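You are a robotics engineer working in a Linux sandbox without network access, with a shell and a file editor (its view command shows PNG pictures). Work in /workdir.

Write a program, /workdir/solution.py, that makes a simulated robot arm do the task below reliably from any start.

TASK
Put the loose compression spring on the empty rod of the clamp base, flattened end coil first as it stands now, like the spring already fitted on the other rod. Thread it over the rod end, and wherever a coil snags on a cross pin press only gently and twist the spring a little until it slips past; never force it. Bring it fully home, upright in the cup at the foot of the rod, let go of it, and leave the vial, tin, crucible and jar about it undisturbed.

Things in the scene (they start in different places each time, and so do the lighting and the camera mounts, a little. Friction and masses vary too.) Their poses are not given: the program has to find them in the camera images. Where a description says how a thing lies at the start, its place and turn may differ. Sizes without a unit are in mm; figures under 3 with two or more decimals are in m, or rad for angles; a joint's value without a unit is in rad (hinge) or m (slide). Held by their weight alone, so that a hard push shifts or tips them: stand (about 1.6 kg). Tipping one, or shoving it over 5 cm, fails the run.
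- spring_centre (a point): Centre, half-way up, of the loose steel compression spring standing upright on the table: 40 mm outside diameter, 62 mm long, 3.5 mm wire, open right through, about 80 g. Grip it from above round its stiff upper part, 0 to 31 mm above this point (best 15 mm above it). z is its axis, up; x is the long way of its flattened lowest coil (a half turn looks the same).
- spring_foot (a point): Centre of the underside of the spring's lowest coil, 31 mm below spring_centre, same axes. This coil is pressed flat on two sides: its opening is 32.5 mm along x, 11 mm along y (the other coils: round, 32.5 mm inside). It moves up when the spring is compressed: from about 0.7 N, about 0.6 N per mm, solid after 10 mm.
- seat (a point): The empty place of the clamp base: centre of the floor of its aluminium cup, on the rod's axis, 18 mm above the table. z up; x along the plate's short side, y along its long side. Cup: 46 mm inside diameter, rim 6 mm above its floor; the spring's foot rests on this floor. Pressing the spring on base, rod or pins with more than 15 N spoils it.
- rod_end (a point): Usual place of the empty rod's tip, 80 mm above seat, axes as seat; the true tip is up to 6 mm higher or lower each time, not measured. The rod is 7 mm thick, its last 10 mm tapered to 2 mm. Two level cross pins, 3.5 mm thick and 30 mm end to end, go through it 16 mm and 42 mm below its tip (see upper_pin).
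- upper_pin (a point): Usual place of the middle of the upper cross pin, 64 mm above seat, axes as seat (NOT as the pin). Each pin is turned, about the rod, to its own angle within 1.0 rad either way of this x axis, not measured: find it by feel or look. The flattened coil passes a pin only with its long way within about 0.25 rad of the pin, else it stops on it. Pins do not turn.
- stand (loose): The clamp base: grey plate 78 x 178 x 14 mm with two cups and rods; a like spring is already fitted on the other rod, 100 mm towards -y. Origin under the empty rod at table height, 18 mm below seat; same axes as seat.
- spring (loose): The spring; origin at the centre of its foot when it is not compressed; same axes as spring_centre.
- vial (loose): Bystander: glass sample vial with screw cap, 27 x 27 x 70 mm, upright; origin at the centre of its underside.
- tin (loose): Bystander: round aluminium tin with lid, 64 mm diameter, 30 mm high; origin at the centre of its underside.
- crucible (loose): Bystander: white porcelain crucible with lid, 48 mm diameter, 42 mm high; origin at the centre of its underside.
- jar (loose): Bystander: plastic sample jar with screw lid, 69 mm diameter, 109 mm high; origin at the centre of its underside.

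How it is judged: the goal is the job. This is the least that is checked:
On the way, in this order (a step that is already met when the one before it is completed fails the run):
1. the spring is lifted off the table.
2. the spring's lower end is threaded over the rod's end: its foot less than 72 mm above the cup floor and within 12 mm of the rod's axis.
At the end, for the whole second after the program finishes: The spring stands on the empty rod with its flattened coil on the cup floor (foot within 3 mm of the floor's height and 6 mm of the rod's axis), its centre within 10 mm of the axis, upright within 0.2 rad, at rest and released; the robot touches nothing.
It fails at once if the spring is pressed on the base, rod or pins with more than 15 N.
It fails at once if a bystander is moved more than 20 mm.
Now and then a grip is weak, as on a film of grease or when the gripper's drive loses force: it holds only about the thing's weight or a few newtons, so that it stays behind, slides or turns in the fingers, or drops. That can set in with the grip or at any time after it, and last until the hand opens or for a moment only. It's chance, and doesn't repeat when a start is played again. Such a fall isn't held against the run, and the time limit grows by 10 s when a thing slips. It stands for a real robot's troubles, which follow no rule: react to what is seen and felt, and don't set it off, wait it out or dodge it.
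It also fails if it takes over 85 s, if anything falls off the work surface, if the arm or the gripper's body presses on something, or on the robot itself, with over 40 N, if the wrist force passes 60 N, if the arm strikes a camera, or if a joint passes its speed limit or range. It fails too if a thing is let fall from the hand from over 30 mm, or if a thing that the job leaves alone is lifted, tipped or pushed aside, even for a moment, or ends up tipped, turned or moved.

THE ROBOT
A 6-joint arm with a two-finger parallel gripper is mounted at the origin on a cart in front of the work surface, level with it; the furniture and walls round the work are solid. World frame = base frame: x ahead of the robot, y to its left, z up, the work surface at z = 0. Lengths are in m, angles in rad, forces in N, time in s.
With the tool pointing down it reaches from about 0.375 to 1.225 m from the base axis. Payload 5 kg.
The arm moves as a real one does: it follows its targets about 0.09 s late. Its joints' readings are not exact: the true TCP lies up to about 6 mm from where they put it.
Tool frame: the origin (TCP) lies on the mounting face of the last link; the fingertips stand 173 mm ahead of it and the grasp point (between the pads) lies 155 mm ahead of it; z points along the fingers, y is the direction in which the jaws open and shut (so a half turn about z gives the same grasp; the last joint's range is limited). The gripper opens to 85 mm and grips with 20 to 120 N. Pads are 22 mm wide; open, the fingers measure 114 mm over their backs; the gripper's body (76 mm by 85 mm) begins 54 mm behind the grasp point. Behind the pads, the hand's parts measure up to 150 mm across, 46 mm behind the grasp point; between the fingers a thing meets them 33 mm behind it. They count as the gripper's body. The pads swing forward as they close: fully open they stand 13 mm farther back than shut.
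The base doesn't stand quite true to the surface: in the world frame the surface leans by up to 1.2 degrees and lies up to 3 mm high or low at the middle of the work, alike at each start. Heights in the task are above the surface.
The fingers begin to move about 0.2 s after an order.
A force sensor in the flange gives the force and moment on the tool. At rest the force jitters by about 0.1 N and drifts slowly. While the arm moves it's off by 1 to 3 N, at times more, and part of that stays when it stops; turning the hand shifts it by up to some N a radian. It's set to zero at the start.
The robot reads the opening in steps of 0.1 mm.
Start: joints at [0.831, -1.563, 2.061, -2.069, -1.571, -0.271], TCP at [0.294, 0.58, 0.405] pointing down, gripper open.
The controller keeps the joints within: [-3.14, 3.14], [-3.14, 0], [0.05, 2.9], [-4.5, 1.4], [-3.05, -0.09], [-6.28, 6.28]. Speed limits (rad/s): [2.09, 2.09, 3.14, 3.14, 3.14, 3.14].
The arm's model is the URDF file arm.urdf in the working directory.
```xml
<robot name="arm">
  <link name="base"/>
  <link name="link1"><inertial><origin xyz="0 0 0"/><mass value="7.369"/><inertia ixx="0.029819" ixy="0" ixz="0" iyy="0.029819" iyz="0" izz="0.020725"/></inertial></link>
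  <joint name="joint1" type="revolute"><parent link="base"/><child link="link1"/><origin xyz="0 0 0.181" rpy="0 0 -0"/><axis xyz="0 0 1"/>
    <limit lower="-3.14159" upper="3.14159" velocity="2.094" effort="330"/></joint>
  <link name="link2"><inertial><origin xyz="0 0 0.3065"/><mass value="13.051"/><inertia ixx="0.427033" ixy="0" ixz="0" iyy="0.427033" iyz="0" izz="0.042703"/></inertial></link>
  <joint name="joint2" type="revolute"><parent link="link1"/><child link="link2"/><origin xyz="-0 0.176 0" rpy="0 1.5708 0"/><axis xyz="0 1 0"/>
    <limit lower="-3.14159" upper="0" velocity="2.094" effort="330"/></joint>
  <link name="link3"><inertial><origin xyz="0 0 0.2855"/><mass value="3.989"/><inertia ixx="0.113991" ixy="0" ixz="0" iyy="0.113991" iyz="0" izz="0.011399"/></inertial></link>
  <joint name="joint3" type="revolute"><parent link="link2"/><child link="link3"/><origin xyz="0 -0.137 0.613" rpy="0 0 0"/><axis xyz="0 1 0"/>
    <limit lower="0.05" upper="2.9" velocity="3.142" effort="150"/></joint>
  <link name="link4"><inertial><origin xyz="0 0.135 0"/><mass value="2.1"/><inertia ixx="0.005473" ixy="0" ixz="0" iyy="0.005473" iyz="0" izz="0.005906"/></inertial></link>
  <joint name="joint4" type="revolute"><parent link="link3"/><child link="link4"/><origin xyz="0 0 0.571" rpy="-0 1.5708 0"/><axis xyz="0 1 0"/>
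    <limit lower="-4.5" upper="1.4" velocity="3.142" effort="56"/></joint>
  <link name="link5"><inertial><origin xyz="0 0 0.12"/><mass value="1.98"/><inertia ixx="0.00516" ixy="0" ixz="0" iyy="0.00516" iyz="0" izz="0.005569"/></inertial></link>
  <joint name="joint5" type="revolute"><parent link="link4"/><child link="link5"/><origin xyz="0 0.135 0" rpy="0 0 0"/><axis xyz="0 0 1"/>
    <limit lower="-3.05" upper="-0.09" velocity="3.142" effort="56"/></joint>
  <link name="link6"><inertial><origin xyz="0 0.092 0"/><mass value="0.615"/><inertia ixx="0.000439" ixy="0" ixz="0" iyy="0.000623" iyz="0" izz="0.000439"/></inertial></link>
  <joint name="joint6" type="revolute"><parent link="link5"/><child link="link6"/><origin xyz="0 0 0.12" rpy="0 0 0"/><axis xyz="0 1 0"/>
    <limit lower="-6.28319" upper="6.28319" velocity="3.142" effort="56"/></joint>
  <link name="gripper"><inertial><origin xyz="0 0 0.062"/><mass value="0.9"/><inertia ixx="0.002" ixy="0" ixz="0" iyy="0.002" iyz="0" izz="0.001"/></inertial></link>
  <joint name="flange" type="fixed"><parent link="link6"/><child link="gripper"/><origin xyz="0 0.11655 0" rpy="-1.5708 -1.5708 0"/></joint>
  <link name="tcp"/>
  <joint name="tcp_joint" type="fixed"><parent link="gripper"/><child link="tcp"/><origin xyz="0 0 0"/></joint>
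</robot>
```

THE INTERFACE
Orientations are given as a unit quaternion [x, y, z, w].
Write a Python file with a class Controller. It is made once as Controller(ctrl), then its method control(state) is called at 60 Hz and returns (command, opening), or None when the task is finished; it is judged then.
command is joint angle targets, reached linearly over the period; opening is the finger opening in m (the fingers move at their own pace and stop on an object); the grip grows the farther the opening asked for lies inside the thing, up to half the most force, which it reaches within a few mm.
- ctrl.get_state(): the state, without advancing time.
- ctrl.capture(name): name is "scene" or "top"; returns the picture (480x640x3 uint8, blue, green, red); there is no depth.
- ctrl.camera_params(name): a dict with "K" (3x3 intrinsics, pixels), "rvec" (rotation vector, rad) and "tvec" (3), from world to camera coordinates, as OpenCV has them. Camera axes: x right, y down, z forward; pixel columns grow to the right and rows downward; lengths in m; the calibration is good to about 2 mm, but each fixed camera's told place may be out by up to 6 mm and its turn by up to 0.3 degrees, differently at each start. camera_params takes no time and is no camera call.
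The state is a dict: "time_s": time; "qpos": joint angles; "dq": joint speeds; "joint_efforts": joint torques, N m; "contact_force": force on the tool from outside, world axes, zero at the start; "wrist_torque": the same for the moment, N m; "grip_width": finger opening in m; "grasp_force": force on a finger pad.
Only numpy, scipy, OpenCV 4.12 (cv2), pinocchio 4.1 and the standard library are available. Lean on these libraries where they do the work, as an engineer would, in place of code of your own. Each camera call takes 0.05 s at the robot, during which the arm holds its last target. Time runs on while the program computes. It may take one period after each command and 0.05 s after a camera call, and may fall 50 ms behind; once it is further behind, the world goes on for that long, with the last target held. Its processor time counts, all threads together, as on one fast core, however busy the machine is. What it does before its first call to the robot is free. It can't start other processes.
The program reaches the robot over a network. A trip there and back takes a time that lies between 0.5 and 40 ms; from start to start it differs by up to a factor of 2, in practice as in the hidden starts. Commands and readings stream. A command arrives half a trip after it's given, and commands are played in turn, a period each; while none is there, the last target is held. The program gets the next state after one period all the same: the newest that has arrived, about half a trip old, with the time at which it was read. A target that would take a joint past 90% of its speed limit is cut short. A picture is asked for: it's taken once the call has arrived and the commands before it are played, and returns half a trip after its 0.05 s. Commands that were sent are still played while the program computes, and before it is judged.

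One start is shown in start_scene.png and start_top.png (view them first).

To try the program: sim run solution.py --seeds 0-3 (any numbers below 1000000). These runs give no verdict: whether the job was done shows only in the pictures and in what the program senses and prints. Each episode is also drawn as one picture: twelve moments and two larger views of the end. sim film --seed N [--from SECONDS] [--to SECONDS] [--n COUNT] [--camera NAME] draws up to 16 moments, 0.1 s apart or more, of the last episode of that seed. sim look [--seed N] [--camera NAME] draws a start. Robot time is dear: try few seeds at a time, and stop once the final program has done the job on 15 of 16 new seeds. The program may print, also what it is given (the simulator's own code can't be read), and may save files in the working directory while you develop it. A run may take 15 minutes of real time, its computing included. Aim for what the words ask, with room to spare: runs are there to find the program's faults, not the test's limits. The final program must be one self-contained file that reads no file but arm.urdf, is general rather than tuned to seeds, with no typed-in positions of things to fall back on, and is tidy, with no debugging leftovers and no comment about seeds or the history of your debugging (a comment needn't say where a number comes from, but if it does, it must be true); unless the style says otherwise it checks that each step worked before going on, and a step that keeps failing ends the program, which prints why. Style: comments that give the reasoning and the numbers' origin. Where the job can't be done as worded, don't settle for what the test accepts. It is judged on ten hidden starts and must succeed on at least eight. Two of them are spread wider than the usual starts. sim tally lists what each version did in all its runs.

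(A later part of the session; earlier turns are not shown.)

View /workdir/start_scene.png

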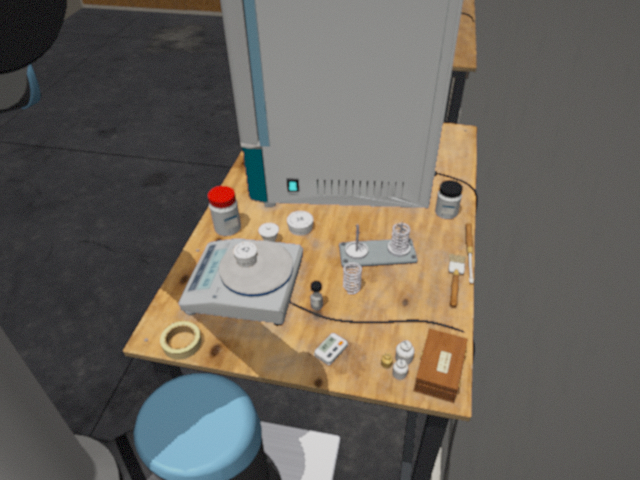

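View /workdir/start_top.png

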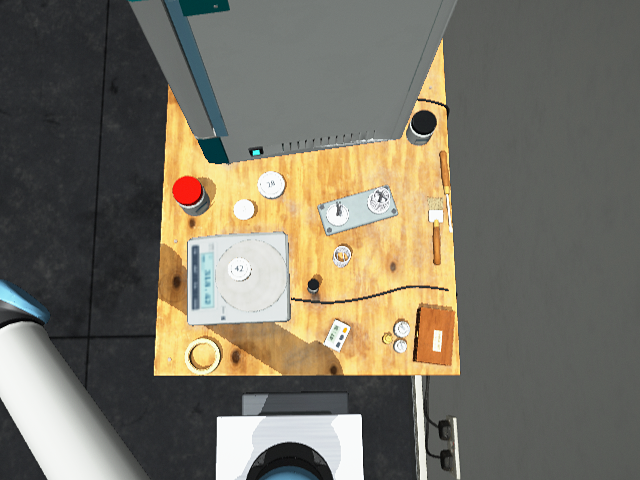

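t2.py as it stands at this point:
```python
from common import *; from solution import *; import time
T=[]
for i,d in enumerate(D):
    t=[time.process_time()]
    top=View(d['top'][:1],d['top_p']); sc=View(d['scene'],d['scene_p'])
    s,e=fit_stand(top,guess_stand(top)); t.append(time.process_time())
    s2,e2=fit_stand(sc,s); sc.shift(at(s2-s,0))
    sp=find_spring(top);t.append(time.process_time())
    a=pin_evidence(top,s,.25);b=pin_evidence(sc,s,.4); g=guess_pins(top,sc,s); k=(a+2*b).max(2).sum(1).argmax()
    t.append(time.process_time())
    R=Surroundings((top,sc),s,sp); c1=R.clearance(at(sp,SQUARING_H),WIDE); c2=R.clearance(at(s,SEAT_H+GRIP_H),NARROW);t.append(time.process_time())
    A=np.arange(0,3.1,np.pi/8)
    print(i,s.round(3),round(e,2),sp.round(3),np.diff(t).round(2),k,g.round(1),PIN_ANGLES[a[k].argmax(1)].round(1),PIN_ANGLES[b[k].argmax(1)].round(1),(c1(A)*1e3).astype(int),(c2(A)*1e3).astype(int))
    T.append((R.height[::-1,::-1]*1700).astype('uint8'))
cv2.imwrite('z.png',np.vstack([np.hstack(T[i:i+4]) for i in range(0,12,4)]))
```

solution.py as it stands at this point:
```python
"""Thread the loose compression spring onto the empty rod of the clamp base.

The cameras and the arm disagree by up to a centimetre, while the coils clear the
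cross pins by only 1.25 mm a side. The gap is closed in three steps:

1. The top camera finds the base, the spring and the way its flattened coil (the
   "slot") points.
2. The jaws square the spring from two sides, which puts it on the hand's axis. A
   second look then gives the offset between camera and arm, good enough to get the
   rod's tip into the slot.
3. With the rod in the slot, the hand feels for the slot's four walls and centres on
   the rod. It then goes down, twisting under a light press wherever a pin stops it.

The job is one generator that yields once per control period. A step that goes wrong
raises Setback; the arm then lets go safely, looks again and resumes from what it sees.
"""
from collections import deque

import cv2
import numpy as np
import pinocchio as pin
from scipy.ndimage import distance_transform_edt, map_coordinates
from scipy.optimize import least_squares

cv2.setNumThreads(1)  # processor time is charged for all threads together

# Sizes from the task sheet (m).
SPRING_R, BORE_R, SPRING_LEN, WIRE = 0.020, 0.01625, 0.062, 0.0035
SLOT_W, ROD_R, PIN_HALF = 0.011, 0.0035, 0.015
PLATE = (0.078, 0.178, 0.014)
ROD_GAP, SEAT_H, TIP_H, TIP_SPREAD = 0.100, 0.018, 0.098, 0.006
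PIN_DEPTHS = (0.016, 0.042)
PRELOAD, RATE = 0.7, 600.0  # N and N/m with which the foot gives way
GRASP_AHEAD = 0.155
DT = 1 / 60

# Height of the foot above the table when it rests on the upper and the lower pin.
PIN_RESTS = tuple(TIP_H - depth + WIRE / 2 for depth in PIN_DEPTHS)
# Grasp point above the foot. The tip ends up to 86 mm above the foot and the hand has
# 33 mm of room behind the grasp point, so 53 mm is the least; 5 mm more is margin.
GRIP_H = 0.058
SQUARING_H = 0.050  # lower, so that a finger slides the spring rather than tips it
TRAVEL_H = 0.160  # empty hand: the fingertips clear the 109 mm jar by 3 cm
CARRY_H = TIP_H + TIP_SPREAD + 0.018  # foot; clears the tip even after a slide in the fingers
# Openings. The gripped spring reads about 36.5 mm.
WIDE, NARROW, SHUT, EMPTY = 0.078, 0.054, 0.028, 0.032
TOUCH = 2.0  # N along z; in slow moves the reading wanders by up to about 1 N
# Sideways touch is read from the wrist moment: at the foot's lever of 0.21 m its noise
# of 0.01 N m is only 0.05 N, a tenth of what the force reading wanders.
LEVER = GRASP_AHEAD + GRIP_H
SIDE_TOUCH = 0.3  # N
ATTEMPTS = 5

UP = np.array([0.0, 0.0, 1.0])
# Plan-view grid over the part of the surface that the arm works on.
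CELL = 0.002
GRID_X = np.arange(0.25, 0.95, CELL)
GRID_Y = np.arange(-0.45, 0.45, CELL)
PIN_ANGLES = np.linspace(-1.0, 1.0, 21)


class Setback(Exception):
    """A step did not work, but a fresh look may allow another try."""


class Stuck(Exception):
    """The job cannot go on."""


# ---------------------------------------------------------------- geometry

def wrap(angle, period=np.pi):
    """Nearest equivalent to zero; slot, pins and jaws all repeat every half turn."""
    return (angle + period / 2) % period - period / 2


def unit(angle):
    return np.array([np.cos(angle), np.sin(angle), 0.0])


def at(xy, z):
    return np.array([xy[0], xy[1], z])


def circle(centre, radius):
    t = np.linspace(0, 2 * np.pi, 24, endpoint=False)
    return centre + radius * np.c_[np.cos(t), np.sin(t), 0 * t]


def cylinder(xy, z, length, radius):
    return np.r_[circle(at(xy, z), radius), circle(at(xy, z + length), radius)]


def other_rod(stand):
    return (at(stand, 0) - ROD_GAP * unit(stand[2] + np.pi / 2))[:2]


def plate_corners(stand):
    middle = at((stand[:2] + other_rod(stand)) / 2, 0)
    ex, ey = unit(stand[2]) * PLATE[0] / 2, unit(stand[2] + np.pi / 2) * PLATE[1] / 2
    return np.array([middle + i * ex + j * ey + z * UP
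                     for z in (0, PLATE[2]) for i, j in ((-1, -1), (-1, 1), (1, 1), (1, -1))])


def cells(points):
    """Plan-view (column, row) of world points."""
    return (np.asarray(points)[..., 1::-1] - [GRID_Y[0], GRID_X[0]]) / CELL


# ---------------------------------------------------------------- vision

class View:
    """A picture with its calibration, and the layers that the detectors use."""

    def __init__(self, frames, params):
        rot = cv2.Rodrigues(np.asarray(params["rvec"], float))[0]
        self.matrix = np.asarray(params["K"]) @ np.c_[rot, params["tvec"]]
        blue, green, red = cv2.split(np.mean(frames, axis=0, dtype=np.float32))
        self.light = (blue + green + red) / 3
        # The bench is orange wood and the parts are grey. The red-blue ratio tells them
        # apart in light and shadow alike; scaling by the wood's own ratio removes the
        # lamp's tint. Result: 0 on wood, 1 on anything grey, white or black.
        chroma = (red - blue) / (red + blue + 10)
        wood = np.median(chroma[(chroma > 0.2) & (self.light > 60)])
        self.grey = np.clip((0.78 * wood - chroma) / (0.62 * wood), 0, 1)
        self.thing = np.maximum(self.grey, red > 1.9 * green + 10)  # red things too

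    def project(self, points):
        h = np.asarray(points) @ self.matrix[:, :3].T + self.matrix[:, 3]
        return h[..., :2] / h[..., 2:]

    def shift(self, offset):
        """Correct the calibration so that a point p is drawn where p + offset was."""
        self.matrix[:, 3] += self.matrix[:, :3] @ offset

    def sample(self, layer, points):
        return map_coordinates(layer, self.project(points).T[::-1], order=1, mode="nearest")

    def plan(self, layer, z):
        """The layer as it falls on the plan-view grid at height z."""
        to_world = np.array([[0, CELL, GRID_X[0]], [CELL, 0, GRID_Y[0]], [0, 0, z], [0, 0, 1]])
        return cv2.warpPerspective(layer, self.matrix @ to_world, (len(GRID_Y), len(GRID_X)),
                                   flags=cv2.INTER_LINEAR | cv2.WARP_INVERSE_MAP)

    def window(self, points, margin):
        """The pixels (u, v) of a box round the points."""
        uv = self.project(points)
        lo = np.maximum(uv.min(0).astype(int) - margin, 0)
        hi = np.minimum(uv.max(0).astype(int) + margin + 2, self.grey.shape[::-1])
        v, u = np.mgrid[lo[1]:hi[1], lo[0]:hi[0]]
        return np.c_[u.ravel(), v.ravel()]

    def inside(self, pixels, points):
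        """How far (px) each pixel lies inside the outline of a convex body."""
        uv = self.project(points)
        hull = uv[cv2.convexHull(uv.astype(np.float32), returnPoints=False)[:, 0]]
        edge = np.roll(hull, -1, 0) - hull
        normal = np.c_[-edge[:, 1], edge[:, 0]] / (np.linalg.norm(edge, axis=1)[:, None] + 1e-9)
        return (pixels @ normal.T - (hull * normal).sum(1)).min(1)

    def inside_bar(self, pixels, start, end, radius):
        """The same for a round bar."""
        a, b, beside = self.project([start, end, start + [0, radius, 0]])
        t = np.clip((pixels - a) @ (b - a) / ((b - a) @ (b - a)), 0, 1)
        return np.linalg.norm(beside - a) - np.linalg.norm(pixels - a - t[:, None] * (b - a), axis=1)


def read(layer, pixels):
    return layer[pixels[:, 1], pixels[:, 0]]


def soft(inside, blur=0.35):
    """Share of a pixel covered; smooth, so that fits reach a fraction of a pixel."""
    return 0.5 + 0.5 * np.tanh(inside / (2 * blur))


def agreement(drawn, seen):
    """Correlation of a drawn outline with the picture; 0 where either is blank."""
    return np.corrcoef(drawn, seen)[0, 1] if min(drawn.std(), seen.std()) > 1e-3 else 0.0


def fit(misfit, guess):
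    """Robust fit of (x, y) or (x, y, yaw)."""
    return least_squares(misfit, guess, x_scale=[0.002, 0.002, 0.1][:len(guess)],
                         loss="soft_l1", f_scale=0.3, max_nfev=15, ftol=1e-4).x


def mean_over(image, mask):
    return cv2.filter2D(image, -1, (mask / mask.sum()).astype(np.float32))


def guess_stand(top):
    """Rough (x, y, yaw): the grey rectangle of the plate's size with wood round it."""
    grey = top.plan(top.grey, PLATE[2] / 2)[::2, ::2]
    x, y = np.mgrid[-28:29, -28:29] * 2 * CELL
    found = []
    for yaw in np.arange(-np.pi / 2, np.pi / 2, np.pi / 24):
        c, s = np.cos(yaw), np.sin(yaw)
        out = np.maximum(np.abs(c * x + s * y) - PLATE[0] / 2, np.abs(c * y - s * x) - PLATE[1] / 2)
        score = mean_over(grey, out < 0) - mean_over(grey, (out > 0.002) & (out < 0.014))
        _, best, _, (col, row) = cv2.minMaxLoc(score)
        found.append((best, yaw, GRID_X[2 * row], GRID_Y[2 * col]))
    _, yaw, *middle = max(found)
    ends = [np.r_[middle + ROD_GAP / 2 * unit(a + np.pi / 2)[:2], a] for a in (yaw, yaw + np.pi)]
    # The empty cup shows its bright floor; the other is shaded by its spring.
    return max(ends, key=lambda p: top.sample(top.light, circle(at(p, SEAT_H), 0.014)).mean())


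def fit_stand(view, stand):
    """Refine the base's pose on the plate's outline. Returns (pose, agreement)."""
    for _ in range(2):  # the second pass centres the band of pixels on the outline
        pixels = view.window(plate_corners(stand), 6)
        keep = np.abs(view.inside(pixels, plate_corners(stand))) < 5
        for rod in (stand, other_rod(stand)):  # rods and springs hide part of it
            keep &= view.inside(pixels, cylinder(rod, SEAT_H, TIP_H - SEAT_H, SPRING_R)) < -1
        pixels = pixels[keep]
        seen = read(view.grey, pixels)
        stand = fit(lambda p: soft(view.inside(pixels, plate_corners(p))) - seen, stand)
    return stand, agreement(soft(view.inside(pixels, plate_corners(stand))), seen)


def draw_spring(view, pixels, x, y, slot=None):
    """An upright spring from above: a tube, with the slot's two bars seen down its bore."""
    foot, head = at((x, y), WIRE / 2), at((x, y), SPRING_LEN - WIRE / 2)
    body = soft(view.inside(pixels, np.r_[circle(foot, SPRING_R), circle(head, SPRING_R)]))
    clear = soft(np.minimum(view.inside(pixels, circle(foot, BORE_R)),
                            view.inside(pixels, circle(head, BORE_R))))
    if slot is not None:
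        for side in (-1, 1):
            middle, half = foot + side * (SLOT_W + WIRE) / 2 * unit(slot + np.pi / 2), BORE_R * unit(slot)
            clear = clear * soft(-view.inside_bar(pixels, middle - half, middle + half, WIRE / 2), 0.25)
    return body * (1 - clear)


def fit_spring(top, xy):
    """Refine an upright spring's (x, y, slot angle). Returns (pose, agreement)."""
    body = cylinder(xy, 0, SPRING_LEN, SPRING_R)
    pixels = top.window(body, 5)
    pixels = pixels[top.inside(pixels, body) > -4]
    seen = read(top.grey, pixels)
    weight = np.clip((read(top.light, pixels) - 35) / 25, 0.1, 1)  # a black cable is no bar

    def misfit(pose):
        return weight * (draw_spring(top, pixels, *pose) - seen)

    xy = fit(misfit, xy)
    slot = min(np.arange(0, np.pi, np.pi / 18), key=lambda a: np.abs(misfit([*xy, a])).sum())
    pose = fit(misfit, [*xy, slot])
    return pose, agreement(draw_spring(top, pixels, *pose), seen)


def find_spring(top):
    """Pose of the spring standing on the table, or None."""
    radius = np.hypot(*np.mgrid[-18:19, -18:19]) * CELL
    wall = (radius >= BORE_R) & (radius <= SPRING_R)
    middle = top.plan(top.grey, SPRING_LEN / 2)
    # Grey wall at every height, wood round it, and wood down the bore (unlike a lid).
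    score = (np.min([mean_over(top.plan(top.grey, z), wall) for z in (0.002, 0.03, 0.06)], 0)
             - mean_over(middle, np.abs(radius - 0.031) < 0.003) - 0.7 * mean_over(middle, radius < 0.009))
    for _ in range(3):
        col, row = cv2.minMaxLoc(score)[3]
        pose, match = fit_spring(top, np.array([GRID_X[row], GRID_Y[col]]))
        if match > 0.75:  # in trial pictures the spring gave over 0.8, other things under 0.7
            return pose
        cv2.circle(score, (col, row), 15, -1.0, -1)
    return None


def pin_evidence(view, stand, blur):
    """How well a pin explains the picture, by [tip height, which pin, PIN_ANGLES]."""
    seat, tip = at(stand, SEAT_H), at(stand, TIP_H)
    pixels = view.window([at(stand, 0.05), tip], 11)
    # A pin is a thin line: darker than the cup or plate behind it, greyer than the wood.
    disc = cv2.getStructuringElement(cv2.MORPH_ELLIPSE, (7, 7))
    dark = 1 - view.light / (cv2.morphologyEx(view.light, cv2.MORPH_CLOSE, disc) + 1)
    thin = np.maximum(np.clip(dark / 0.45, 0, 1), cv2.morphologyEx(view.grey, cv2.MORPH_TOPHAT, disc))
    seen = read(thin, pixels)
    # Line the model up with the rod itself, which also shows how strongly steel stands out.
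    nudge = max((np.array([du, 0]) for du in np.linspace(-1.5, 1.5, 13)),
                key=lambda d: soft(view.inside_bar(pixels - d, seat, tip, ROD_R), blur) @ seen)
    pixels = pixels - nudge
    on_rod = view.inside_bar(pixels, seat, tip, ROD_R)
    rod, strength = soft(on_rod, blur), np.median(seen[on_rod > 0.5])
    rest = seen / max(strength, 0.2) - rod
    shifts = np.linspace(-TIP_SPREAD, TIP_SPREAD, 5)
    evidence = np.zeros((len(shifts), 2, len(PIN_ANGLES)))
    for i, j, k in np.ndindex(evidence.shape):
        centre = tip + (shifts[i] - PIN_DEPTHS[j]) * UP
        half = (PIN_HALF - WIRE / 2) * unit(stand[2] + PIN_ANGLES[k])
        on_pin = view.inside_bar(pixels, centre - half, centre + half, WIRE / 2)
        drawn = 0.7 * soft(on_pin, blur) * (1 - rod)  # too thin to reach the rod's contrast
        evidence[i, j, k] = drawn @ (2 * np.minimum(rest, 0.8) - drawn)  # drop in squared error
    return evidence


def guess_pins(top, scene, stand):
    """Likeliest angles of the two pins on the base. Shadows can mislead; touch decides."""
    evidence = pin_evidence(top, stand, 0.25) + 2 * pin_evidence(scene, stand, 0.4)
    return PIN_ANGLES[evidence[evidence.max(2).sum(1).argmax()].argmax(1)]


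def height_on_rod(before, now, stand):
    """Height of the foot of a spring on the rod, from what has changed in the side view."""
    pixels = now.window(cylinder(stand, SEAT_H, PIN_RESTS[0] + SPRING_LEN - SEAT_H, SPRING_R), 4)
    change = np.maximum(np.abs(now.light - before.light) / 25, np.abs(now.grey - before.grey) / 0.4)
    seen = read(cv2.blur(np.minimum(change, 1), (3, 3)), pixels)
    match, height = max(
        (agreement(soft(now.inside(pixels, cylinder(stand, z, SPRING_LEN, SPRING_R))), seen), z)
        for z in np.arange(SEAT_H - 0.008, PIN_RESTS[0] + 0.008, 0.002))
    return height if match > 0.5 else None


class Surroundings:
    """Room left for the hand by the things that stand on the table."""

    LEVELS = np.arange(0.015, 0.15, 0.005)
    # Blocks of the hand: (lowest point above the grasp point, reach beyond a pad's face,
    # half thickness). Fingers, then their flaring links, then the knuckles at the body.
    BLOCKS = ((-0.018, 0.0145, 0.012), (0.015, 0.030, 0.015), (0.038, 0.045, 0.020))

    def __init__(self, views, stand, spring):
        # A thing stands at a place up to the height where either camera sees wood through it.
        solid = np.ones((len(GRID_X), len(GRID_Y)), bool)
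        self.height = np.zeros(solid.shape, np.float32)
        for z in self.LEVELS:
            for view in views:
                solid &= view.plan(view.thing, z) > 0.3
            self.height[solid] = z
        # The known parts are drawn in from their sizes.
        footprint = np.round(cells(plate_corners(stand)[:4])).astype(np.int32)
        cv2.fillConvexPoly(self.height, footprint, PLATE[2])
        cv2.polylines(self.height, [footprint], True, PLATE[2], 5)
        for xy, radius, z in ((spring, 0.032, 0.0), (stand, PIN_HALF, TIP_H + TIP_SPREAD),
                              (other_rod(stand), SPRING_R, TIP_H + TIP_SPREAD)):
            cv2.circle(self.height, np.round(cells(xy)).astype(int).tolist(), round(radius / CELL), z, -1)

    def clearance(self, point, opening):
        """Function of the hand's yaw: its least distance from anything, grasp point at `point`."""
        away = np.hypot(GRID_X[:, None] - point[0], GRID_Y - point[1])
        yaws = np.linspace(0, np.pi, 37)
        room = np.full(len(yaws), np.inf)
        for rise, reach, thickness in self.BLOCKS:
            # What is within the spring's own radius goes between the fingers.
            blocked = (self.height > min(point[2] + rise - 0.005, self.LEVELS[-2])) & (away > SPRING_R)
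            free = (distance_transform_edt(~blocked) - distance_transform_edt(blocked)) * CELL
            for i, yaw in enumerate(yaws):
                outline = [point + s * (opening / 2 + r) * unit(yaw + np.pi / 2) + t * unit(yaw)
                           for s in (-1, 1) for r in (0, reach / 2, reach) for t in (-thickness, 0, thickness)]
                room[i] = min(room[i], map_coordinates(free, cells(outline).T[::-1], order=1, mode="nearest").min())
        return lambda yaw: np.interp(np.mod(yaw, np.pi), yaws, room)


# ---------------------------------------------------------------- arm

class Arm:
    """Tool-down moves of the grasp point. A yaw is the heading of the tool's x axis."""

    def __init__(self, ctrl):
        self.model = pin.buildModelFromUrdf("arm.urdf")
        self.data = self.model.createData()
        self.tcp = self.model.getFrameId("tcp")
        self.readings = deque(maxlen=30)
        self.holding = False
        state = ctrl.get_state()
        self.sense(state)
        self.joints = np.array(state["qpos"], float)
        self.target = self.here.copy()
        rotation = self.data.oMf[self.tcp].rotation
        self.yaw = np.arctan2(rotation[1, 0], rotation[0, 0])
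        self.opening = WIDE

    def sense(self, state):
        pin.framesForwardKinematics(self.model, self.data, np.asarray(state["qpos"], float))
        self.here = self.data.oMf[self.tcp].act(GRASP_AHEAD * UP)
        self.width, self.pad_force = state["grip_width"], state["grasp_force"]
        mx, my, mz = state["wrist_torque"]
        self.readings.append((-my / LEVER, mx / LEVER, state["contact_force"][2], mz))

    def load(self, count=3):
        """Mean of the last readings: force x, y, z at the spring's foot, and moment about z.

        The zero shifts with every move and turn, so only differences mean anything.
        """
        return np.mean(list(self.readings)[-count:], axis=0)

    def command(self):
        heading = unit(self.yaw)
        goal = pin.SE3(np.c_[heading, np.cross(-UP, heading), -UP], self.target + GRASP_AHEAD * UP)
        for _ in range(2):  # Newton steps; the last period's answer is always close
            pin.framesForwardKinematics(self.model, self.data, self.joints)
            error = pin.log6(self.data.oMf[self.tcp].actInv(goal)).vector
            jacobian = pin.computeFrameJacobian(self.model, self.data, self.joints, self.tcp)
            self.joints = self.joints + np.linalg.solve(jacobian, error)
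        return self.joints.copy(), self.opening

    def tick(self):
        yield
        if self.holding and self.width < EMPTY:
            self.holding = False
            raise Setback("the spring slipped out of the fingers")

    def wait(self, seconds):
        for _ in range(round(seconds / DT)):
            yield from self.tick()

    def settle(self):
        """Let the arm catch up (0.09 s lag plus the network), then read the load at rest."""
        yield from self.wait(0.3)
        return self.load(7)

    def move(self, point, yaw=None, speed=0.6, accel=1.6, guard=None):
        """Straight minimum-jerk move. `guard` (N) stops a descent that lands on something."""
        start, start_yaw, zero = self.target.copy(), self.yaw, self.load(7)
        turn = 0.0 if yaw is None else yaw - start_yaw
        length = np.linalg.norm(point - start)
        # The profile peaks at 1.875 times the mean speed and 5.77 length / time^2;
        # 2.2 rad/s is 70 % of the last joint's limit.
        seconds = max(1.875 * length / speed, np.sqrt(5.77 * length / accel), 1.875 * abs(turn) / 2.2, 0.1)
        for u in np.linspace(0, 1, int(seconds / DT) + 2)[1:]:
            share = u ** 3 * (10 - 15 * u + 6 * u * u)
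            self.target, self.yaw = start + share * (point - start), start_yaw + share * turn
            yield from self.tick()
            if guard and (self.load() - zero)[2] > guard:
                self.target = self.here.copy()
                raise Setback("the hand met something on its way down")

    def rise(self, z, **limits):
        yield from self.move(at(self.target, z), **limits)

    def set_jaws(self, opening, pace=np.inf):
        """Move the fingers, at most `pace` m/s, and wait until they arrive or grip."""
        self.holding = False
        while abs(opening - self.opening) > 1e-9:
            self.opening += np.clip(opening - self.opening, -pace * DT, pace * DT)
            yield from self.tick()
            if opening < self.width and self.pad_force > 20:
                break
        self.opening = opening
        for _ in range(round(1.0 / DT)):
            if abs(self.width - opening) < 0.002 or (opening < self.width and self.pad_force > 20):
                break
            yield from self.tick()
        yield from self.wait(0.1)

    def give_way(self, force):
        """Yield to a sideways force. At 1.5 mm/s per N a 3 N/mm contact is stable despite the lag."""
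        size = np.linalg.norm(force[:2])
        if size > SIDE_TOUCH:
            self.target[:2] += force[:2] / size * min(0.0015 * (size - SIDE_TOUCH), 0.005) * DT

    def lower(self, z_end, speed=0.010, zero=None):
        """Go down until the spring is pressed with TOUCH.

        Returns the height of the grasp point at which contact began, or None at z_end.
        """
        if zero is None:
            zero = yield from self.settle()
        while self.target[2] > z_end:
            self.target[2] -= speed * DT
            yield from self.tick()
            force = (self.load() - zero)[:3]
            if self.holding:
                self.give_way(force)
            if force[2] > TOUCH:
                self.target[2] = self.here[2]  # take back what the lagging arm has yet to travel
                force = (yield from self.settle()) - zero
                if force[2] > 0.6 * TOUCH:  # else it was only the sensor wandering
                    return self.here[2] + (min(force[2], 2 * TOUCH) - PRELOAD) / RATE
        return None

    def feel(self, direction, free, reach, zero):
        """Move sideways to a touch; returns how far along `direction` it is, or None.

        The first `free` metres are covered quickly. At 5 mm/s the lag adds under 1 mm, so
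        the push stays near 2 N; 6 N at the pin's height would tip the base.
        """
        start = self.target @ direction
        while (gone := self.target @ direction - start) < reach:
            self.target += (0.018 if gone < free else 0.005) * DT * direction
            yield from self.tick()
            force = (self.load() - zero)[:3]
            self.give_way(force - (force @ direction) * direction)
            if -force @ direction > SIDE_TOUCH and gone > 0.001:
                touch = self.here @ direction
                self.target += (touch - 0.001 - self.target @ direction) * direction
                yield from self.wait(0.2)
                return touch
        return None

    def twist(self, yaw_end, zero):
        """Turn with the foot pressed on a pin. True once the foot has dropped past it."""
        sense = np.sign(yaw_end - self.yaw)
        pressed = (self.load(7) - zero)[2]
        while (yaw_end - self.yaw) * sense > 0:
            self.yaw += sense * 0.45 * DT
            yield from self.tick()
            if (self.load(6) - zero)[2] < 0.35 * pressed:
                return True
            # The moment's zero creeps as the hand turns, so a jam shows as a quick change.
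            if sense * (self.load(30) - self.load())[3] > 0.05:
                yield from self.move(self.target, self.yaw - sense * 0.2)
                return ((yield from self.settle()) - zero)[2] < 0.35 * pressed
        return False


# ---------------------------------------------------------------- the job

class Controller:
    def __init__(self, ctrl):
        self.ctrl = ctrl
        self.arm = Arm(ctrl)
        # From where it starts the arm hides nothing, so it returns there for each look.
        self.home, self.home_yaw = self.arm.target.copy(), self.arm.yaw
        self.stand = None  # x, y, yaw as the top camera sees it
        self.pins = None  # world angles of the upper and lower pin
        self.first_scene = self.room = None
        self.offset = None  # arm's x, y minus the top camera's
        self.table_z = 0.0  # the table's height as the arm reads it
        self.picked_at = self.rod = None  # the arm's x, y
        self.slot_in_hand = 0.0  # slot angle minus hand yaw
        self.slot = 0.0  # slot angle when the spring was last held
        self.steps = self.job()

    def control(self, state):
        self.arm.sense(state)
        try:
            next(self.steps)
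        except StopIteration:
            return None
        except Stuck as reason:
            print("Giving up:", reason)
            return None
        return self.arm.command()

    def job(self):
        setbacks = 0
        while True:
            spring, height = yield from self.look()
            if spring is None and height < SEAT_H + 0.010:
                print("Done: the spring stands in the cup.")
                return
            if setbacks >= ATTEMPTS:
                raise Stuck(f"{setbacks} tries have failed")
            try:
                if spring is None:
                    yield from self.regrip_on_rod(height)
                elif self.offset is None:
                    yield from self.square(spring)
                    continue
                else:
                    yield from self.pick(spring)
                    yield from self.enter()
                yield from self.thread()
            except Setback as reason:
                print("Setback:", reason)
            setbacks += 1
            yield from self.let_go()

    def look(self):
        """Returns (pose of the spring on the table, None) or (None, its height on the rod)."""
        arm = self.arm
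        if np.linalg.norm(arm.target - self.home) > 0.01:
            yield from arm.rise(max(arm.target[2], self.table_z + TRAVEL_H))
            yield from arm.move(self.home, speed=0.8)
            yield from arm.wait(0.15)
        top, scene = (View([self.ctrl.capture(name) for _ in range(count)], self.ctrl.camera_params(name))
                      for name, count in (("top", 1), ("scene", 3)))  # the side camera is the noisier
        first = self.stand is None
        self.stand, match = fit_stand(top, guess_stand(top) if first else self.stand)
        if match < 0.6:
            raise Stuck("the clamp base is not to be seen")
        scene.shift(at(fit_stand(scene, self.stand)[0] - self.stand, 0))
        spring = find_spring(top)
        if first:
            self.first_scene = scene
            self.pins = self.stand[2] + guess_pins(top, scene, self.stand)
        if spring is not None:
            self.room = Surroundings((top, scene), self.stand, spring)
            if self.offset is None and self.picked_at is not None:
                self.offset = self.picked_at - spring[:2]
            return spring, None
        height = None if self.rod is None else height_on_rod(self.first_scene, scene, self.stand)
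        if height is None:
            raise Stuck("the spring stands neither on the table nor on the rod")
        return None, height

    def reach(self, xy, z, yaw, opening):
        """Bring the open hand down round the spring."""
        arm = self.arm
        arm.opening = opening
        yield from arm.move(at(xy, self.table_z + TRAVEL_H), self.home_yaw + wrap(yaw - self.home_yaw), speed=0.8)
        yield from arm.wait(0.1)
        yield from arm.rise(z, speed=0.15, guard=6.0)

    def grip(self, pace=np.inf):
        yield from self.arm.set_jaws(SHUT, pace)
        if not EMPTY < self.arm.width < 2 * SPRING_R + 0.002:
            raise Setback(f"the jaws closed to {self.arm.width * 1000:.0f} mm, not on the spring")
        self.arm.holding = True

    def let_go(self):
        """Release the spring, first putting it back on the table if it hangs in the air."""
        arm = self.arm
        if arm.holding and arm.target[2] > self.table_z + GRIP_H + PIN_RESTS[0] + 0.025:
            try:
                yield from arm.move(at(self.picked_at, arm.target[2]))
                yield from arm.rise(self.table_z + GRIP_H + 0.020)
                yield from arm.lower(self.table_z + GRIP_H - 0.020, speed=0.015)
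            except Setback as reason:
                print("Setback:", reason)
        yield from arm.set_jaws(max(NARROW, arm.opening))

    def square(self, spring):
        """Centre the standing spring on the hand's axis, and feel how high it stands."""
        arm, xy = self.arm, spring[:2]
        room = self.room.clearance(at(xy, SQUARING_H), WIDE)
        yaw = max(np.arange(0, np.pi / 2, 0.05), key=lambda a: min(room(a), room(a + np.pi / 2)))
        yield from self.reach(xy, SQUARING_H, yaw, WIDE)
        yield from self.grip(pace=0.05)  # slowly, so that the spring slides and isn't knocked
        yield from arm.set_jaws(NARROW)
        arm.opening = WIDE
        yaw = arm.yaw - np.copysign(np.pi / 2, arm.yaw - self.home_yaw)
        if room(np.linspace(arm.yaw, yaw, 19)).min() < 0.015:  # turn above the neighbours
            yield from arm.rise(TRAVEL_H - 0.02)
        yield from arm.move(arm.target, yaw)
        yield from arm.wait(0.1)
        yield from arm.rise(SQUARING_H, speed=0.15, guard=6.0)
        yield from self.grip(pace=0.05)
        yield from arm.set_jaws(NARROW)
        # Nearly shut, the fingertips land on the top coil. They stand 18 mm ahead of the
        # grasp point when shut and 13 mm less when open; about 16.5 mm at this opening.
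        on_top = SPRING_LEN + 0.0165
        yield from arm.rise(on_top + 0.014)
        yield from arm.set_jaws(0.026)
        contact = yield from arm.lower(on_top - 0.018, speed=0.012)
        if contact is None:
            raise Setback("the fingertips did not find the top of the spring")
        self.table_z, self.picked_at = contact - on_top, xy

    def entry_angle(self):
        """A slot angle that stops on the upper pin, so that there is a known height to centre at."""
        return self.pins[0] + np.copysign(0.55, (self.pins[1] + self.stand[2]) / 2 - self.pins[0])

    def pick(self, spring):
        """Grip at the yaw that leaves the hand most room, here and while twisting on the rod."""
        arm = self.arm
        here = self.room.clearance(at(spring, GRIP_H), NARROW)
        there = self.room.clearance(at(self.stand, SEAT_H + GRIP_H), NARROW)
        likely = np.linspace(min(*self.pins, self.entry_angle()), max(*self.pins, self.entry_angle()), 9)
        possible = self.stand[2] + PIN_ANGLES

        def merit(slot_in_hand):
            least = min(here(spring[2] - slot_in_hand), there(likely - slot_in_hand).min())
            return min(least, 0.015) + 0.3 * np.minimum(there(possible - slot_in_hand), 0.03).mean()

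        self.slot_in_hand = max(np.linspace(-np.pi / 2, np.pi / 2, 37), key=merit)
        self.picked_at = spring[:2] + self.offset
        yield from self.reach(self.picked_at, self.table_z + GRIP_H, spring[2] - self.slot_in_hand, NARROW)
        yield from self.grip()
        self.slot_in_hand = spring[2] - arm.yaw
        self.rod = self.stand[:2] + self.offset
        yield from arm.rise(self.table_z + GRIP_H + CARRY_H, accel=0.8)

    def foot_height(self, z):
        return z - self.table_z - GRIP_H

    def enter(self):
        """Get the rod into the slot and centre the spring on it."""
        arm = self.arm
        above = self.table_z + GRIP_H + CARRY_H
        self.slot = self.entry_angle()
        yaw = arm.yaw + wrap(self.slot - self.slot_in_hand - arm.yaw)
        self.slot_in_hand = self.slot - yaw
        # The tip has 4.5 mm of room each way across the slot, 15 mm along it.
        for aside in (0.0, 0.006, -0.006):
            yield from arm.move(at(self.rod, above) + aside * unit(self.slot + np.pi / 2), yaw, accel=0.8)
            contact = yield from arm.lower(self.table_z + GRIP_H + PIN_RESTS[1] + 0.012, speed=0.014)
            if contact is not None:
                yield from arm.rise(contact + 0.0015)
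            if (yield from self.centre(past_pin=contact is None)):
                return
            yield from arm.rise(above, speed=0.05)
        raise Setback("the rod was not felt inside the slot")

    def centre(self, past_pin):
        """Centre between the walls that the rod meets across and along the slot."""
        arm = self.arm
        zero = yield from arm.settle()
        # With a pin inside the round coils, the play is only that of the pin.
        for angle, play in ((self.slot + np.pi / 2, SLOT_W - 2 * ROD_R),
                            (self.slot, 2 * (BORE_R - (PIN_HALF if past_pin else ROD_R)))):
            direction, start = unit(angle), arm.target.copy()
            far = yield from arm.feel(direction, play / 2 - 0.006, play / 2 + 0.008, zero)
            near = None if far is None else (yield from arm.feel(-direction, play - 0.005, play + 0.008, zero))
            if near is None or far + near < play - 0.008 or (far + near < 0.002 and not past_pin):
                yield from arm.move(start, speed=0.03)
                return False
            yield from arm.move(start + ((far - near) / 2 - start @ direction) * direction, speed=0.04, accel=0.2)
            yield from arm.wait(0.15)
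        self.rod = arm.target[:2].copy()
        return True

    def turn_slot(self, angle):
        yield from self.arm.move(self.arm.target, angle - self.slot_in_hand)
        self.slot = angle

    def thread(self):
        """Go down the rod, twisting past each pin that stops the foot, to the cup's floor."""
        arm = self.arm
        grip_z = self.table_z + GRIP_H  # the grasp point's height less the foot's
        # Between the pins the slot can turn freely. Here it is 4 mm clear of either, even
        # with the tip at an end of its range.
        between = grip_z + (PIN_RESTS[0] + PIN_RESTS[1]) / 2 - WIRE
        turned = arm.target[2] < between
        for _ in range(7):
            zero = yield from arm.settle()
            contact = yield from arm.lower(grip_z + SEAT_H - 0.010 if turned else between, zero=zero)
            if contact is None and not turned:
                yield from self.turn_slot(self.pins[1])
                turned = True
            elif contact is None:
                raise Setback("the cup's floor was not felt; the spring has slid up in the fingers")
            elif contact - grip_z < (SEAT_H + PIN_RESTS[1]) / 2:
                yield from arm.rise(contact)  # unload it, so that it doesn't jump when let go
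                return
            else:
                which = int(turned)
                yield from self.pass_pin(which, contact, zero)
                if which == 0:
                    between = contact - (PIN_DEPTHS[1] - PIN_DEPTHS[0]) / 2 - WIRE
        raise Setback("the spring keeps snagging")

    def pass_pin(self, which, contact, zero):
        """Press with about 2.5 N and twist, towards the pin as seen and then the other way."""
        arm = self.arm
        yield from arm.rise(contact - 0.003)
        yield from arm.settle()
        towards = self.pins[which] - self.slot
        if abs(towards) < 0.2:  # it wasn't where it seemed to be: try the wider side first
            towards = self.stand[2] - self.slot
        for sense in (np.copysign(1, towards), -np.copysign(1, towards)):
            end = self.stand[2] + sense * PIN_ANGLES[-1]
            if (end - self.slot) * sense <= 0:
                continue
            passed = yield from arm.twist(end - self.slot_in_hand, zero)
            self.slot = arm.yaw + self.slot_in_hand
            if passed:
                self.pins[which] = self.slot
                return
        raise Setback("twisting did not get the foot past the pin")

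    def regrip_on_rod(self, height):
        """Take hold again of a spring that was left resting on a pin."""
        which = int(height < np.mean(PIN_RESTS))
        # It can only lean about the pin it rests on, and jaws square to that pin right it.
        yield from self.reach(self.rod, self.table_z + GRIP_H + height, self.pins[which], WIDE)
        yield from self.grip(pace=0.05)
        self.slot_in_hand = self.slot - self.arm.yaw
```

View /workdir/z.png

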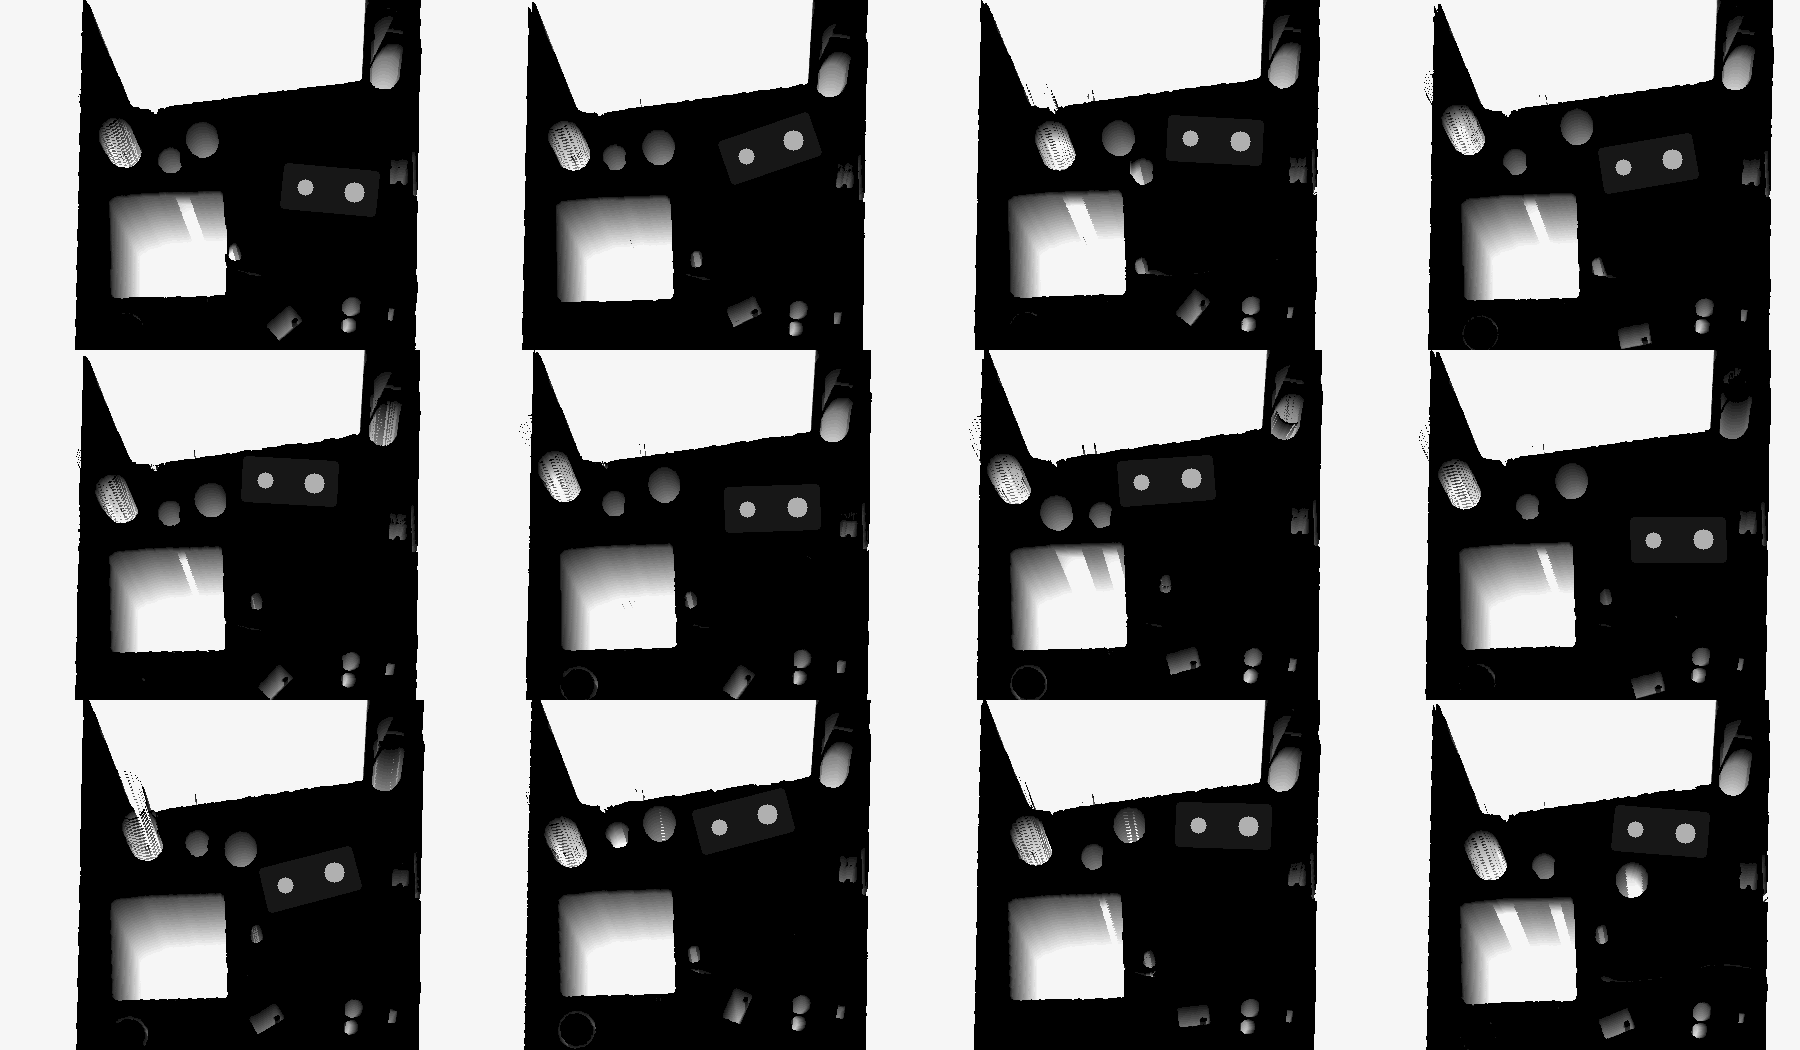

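```bash
cd /workdir; python3 - <<'E'
s=open('solution.py').read()
s=s.replace('''        self.thing = np.maximum(self.grey, red > 1.9 * green + 10)  # red things too
''','''        # For keeping clear: red things too, and no holes where wood shows through glass.
        thing = np.maximum(self.grey, red > 1.9 * green + 10)
        self.thing = cv2.erode(cv2.dilate(thing, np.ones((5, 5))), np.ones((3, 3)))
''')
open('solution.py','w').write(s)
E
cat > wrap.py <<'E'

import pickle, time, functools
_S={'t':0,'tag':''}
def _tr(cls,name):
    f=getattr(cls,name)
    def g(self,*a,**k):
        old=_S['tag']; _S['tag']=name; t=_S['t']
        r=yield from f(self,*a,**k)
        _S['tag']=old
        c=_S['c']; x=''
        if name=='look': x='stand %s pins %s off %s'%(c.stand.round(4),(c.pins-c.stand[2]).round(2),None if c.offset is None else (c.offset*1e3).round(1))
        if name=='square': x='table %.1f'%(c.table_z*1e3)
        if name=='lower' and r is not None: x='foot %.1f'%((r-c.table_z-GRIP_H)*1e3)
        if name=='centre': x='shift %s'%((c.rod-c.stand[:2]-c.offset)*1e3).round(1)
        if name=='twist': x='slot %.2f'%(c.arm.yaw+c.slot_in_hand-c.stand[2])
        if name=='pick': x='rel %.2f w %.1f'%(wrap(c.slot_in_hand),c.arm.width*1e3)
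        if name=='thread': x='drift %s'%((c.arm.target[:2]-c.rod)*1e3).round(1)
        if name=='feel' and r is not None: _S.setdefault('f',[]).append(r); x='span %.1f'%(sum(_S['f'][-2:])*1e3) if abs(sum(_S['f'][-2:]))<.04 and len(_S['f'])>1 else None
        if x is not None: print('%.1f-%.1f'%(t,_S['t']),name,np.round(r,4) if isinstance(r,float) else r,x)
        return r
    setattr(cls,name,g)
for n in('look','square','pick','centre','thread','regrip_on_rod'): _tr(Controller,n)
for n in('lower','feel','twist'): _tr(Arm,n)
class _Ctl:
    def __init__(s,c): s.c=c; s.pics=[]
    def get_state(s): return s.c.get_state()
    def camera_params(s,n): return s.c.camera_params(n)
    def capture(s,n):
        im=s.c.capture(n); s.pics.append((_S['t'],n,im,s.c.camera_params(n))); return im
_Base=Controller
class Controller(_Base):
    def __init__(s,c): super().__init__(_Ctl(c)); s.log=[]; _S['c']=s; _S['f']=[]
    def inject(s,r,st): return r
    def control(s,st):
        _S['t']=st['time_s']; a=s.arm
        r=super().control(st)
        s.log.append((_S['tag'],np.r_[st['time_s'],a.target,a.yaw,a.here,0,st['contact_force'],st['wrist_torque'],st['grip_width'],st['grasp_force'],a.opening]))
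        if r is None:
            fn='data/r%d.pkl'%(time.time_ns()%10**12//10**3); pickle.dump((s.log,s.ctrl.pics),open(fn,'wb')); print(fn); return None
        return s.inject(r,st)
E
export OMP_NUM_THREADS=1 OPENBLAS_NUM_THREADS=1; python3 t2.py | cut -c1-200; cat solution.py wrap.py > dbg.py; time sim run dbg.py --seeds 1,4,7,11
```

```text
0 [ 0.573 -0.161 -0.091] 0.96 [ 0.561 -0.069  0.323] [1.49 0.62 0.23 1.15] 3 [0.8 0.3] [0.8 0.3] [0.8 0.2] [-5 -7 -8 12 38 44 36 13] [22 24 41 60 66 53 32 20]
1 [ 0.636 -0.144  0.33 ] 0.95 [ 0.526 -0.089  0.465] [0.91 0.52 0.18 0.44] 1 [-0.1  0.6] [-0.1  0.6] [-0.2  0.7] [ 9  8 19 23 24 51 38 14] [21 22 23 41 50 48 54 33]
2 [ 0.671 -0.132 -0.054] 0.97 [ 0.428 -0.12   1.1  ] [0.93 0.42 0.17 0.44] 2 [ 0.4 -0.6] [ 0.5 -0.6] [ 0.4 -0.7] [-5 -2  2  3  6  3  2  4] [24 24 38 24 22 22 22 22]
3 [ 0.614 -0.098  0.168] 0.95 [ 0.496 -0.215  1.596] [0.75 0.43 0.13 0.24] 0 [-0.1 -0.1] [-0.1 -0.1] [0. 0.] [84 75 68 38 29 29 46 66] [20 21 29 49 43 16 14 12]
4 [ 0.689 -0.081 -0.062] 0.94 [ 0.528 -0.147  2.664] [0.6  0.39 0.12 0.26] 1 [-0.2  0.5] [-0.1  0.5] [-0.2  0.5] [58 38 34 25 26 27 45 66] [ 22  21   2 -12 -16 -16  -9   6]
5 [ 0.63  -0.146  0.033] 0.93 [ 0.508 -0.251  0.581] [0.75 0.38 0.12 0.24] 0 [-0.2 -0.1] [-0.2 -0.2] [-0.1  0.1] [28 16  9  8 11 22 35 40] [23 22 35 55 57 57 39 24]
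6 [ 0.683 -0.034  0.078] 0.95 [ 0.545 -0.186  0.618] [0.58 0.39 0.12 0.24] 3 [0.3 0.3] [0.3 0.3] [0.2 0.1] [49 34 35 36 18 18 27 48] [21 21  9 -4 -9 -7 -2 13]
7 [ 0.569 -0.158  0.005] 0.95 [ 0.386 -0.188  1.562] [0.61 0.38 0.13 0.33] 0 [ 0.7 -1. ] [ 0.8 -1. ] [ 0.7 -1. ] [17 11  4  4  7  3  5  8] [23 22 37 57 69 58 38 23]
8 [ 0.578 -0.123  0.257] 0.94 [ 0.45  -0.186  1.243] [0.71 0.52 0.2  0.31] 3 [-0.2 -0.1] [-0.2 -0.1] [-0.2 -0.1] [27 38 61 52 46 43 42 26] [22 23 26 45 49 38 37 32]
9 [ 0.694 -0.09   0.251] 0.94 [ 0.447 -0.225  1.675] [0.82 0.43 0.15 0.31] 2 [0.9 0.7] [0.8 0.7] [0.9 0.7] [23 11  3  2  5 15 28 36] [16 13 12 -3 -3 -5  2 16]
10 [ 0.699 -0.148 -0.031] 0.94 [ 0.548 -0.123  0.141] [0.61 0.39 0.17 0.26] 1 [-0.8  0.4] [-0.8  0.4] [-0.7  0.3] [41 41 50 36 36 39 60 54] [ 23  20   6  -7  -9 -10  -5  11]
11 [ 0.69  -0.123 -0.082] 0.94 [ 0.395 -0.225  0.349] [0.71 0.34 0.12 0.23] 0 [ 0.9 -0.9] [ 0.9 -0.9] [ 0.8 -1. ] [37 51 38 21 -4 -2  2 20] [ 23  16   5  -8 -10 -11  -6  10]
seed 1: ran (48.93 s, 1.66 s of it while the program computed)
  peaks (forces smoothed over 0.04 s; joint_speed as a share of its limit): {'wrist_N': 2.19, 'joint_speed': 0.82}
  printed:
    0.0-0.0 look (array([ 0.52559152, -0.08925046,  0.46451435]), None) stand [ 0.6359 -0.1439  0.3303] pins [-0.1  0.6] off None
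    10.0-11.9 lower 0.0794 foot 21.4
    0.0-11.9 square None table 0.9
    11.9-14.3 look (array([ 0.52086984, -0.08585609,  0.4792224 ]), None) stand [ 0.6359 -0.1439  0.3302] pins [-0.1  0.6] off [ 4.7 -3.4]
    14.3-19.3 pick None rel -1.57 w 36.6
    20.3-24.0 lower 0.1417 foot 82.8
    25.5-27.3 feel 0.5595 span 8.2
    30.6-33.1 feel -0.3423 span 27.0
    24.1-33.8 centre True shift [3.  2.9]
    34.1-34.9 lower 0.1409 foot 82.0
    35.3-36.1 twist True slot 0.13
    36.4-37.7 lower None 
    38.4-43.8 lower 0.0761 foot 17.2
    33.8-43.9 thread None drift [-0. -0.]
    44.3-46.9 look (None, np.float64(0.016)) stand [ 0.6359 -0.1439  0.3302] pins [0.13 0.6 ] off [ 4.7 -3.4]
    Done: the spring stands in the cup.
    data/r138214585.pkl
seed 4: stopped at 85.00 s: out of time (85.0 s, 1.85 s of it while the program computed)
  peaks (forces smoothed over 0.04 s; joint_speed as a share of its limit): {'wrist_N': 3.01, 'joint_speed': 0.84}
  printed:
    0.0-0.0 look (array([ 0.5277944 , -0.14729821,  2.66462392]), None) stand [ 0.6887 -0.0812 -0.0616] pins [-0.2  0.5] off None
    10.4-12.2 lower 0.0822 foot 24.2
    0.0-12.2 square None table 3.7
    12.2-14.7 look (array([ 0.52052748, -0.1492014 ,  2.67020987]), None) stand [ 0.6887 -0.0812 -0.0619] pins [-0.2  0.5] off [7.3 1.9]
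    14.7-20.5 pick None rel -0.09 w 36.3
    21.7-25.5 lower 0.143 foot 81.4
    27.1-28.2 feel 0.2741 span 4.7
    28.8-29.6 feel -0.6345 span 10.3
    25.6-30.2 centre False shift [0. 0.]
    31.9-35.6 lower 0.1432 foot 81.5
    36.4-36.9 feel 0.2704 span 1.5
    35.7-37.0 centre False shift [0. 0.]
    38.7-41.0 lower 0.1632 foot 101.5
    41.4-43.4 feel None 
    41.1-44.0 centre False shift [0. 0.]
    Setback: the rod was not felt inside the slot
    46.2-48.8 lower 0.0615 foot -0.2
    49.3-51.9 look (array([ 0.52056569, -0.14898767,  0.33286551]), None) stand [ 0.6887 -0.0812 -0.0619] pins [-0.2  0.5] off [7.3 1.9]
    51.9-57.2 pick None rel -0.09 w 36.4
    58.3-62.0 lower 0.1436 foot 81.9
    62.4-62.8 feel -0.2729 span -2.5
    62.8-63.3 feel 0.2742 span 1.3
    62.1-63.4 centre False shift [0. 0.]
    65.0-68.7 lower 0.144 foot 82.3
    69.2-69.6 feel -0.2686 span 5.6
    69.6-70.7 feel 0.2734 span 4.9
    73.6-76.0 feel -0.6346 span 26.2
    68.9-76.7 centre True shift [2.  3.7]
    77.0-77.9 lower 0.1429 foot 81.2
    78.3-79.0 twist True slot 0.01
    79.3-80.7 lower None 
seed 7: ran (50.58 s, 1.47 s of it while the program computed)
  peaks (forces smoothed over 0.04 s; joint_speed as a share of its limit): {'wrist_N': 4.48, 'joint_speed': 0.9}
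  printed:
    0.0-0.0 look (array([ 0.38630532, -0.18820224,  1.56255831]), None) stand [ 0.569  -0.158   0.0044] pins [ 0.7 -1. ] off None
    11.6-13.0 lower 0.0852 foot 27.2
    0.0-13.0 square None table 6.7
    13.0-15.6 look (array([ 0.38795621, -0.19114135,  1.5662157 ]), None) stand [ 0.569  -0.158   0.0044] pins [ 0.7 -1. ] off [-1.7  2.9]
    15.6-20.8 pick None rel -1.57 w 36.4
    22.0-25.7 lower 0.1481 foot 83.4
    27.2-28.8 feel 0.2432 span 6.9
    31.4-33.9 feel -0.5238 span 27.3
    25.8-34.7 centre True shift [0.6 0.8]
    35.0-36.2 lower 0.1439 foot 79.2
    36.6-37.0 twist True slot 0.32
    37.3-38.6 lower None 
    40.0-45.4 lower 0.08 foot 15.3
    34.7-45.5 thread None drift [-0.   0.1]
    46.0-48.5 look (None, np.float64(0.013999999999999999)) stand [ 0.569  -0.158   0.0043] pins [ 0.32 -1.  ] off [-1.7  2.9]
    Done: the spring stands in the cup.
    data/r160959245.pkl
seed 11: ran (50.96 s, 1.49 s of it while the program computed)
  peaks (forces smoothed over 0.04 s; joint_speed as a share of its limit): {'wrist_N': 4.49, 'joint_speed': 0.9}
  printed:
    0.0-0.0 look (array([ 0.39513798, -0.22545817,  0.34879323]), None) stand [ 0.6897 -0.1227 -0.0815] pins [ 0.9 -0.9] off None
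    9.9-11.4 lower 0.0847 foot 26.7
    0.0-11.4 square None table 6.2
    11.4-14.0 look (array([ 0.38637432, -0.22967597,  0.32236965]), None) stand [ 0.6897 -0.1227 -0.0817] pins [ 0.9 -0.9] off [8.8 4.2]
    14.0-19.4 pick None rel -0.26 w 37.7
    20.9-24.9 lower None 
    25.6-26.1 feel 0.3008 span 1.7
    26.9-27.3 feel -0.6416 span 1.6
    24.9-27.6 centre True shift [ 0.5 -0.2]
    27.9-28.1 lower None 
    29.5-30.6 lower 0.1274 foot 63.1
    31.0-34.3 twist True slot 0.56
    34.6-37.3 lower 0.1041 foot 39.8
    37.7-40.6 twist True slot -0.76
    41.0-45.8 lower None 
    Setback: the cup's floor was not felt; the spring has slid up in the fingers
    46.2-48.9 look (None, np.float64(0.013999999999999999)) stand [ 0.6899 -0.1231 -0.0838] pins [ 0.9  -0.76] off [8.8 4.2]
    Done: the spring stands in the cup.
    data/r154278281.pkl
seed 1 drawn, picture: /workdir/pics/film_18_1.png
seed 4 drawn, picture: /workdir/pics/film_18_4.png
seed 7 drawn, picture: /workdir/pics/film_18_7.png
seed 11 drawn, picture: /workdir/pics/film_18_11.png
4 run

real	4m4.980s
user	0m0.039s
sys	0m0.005s
```

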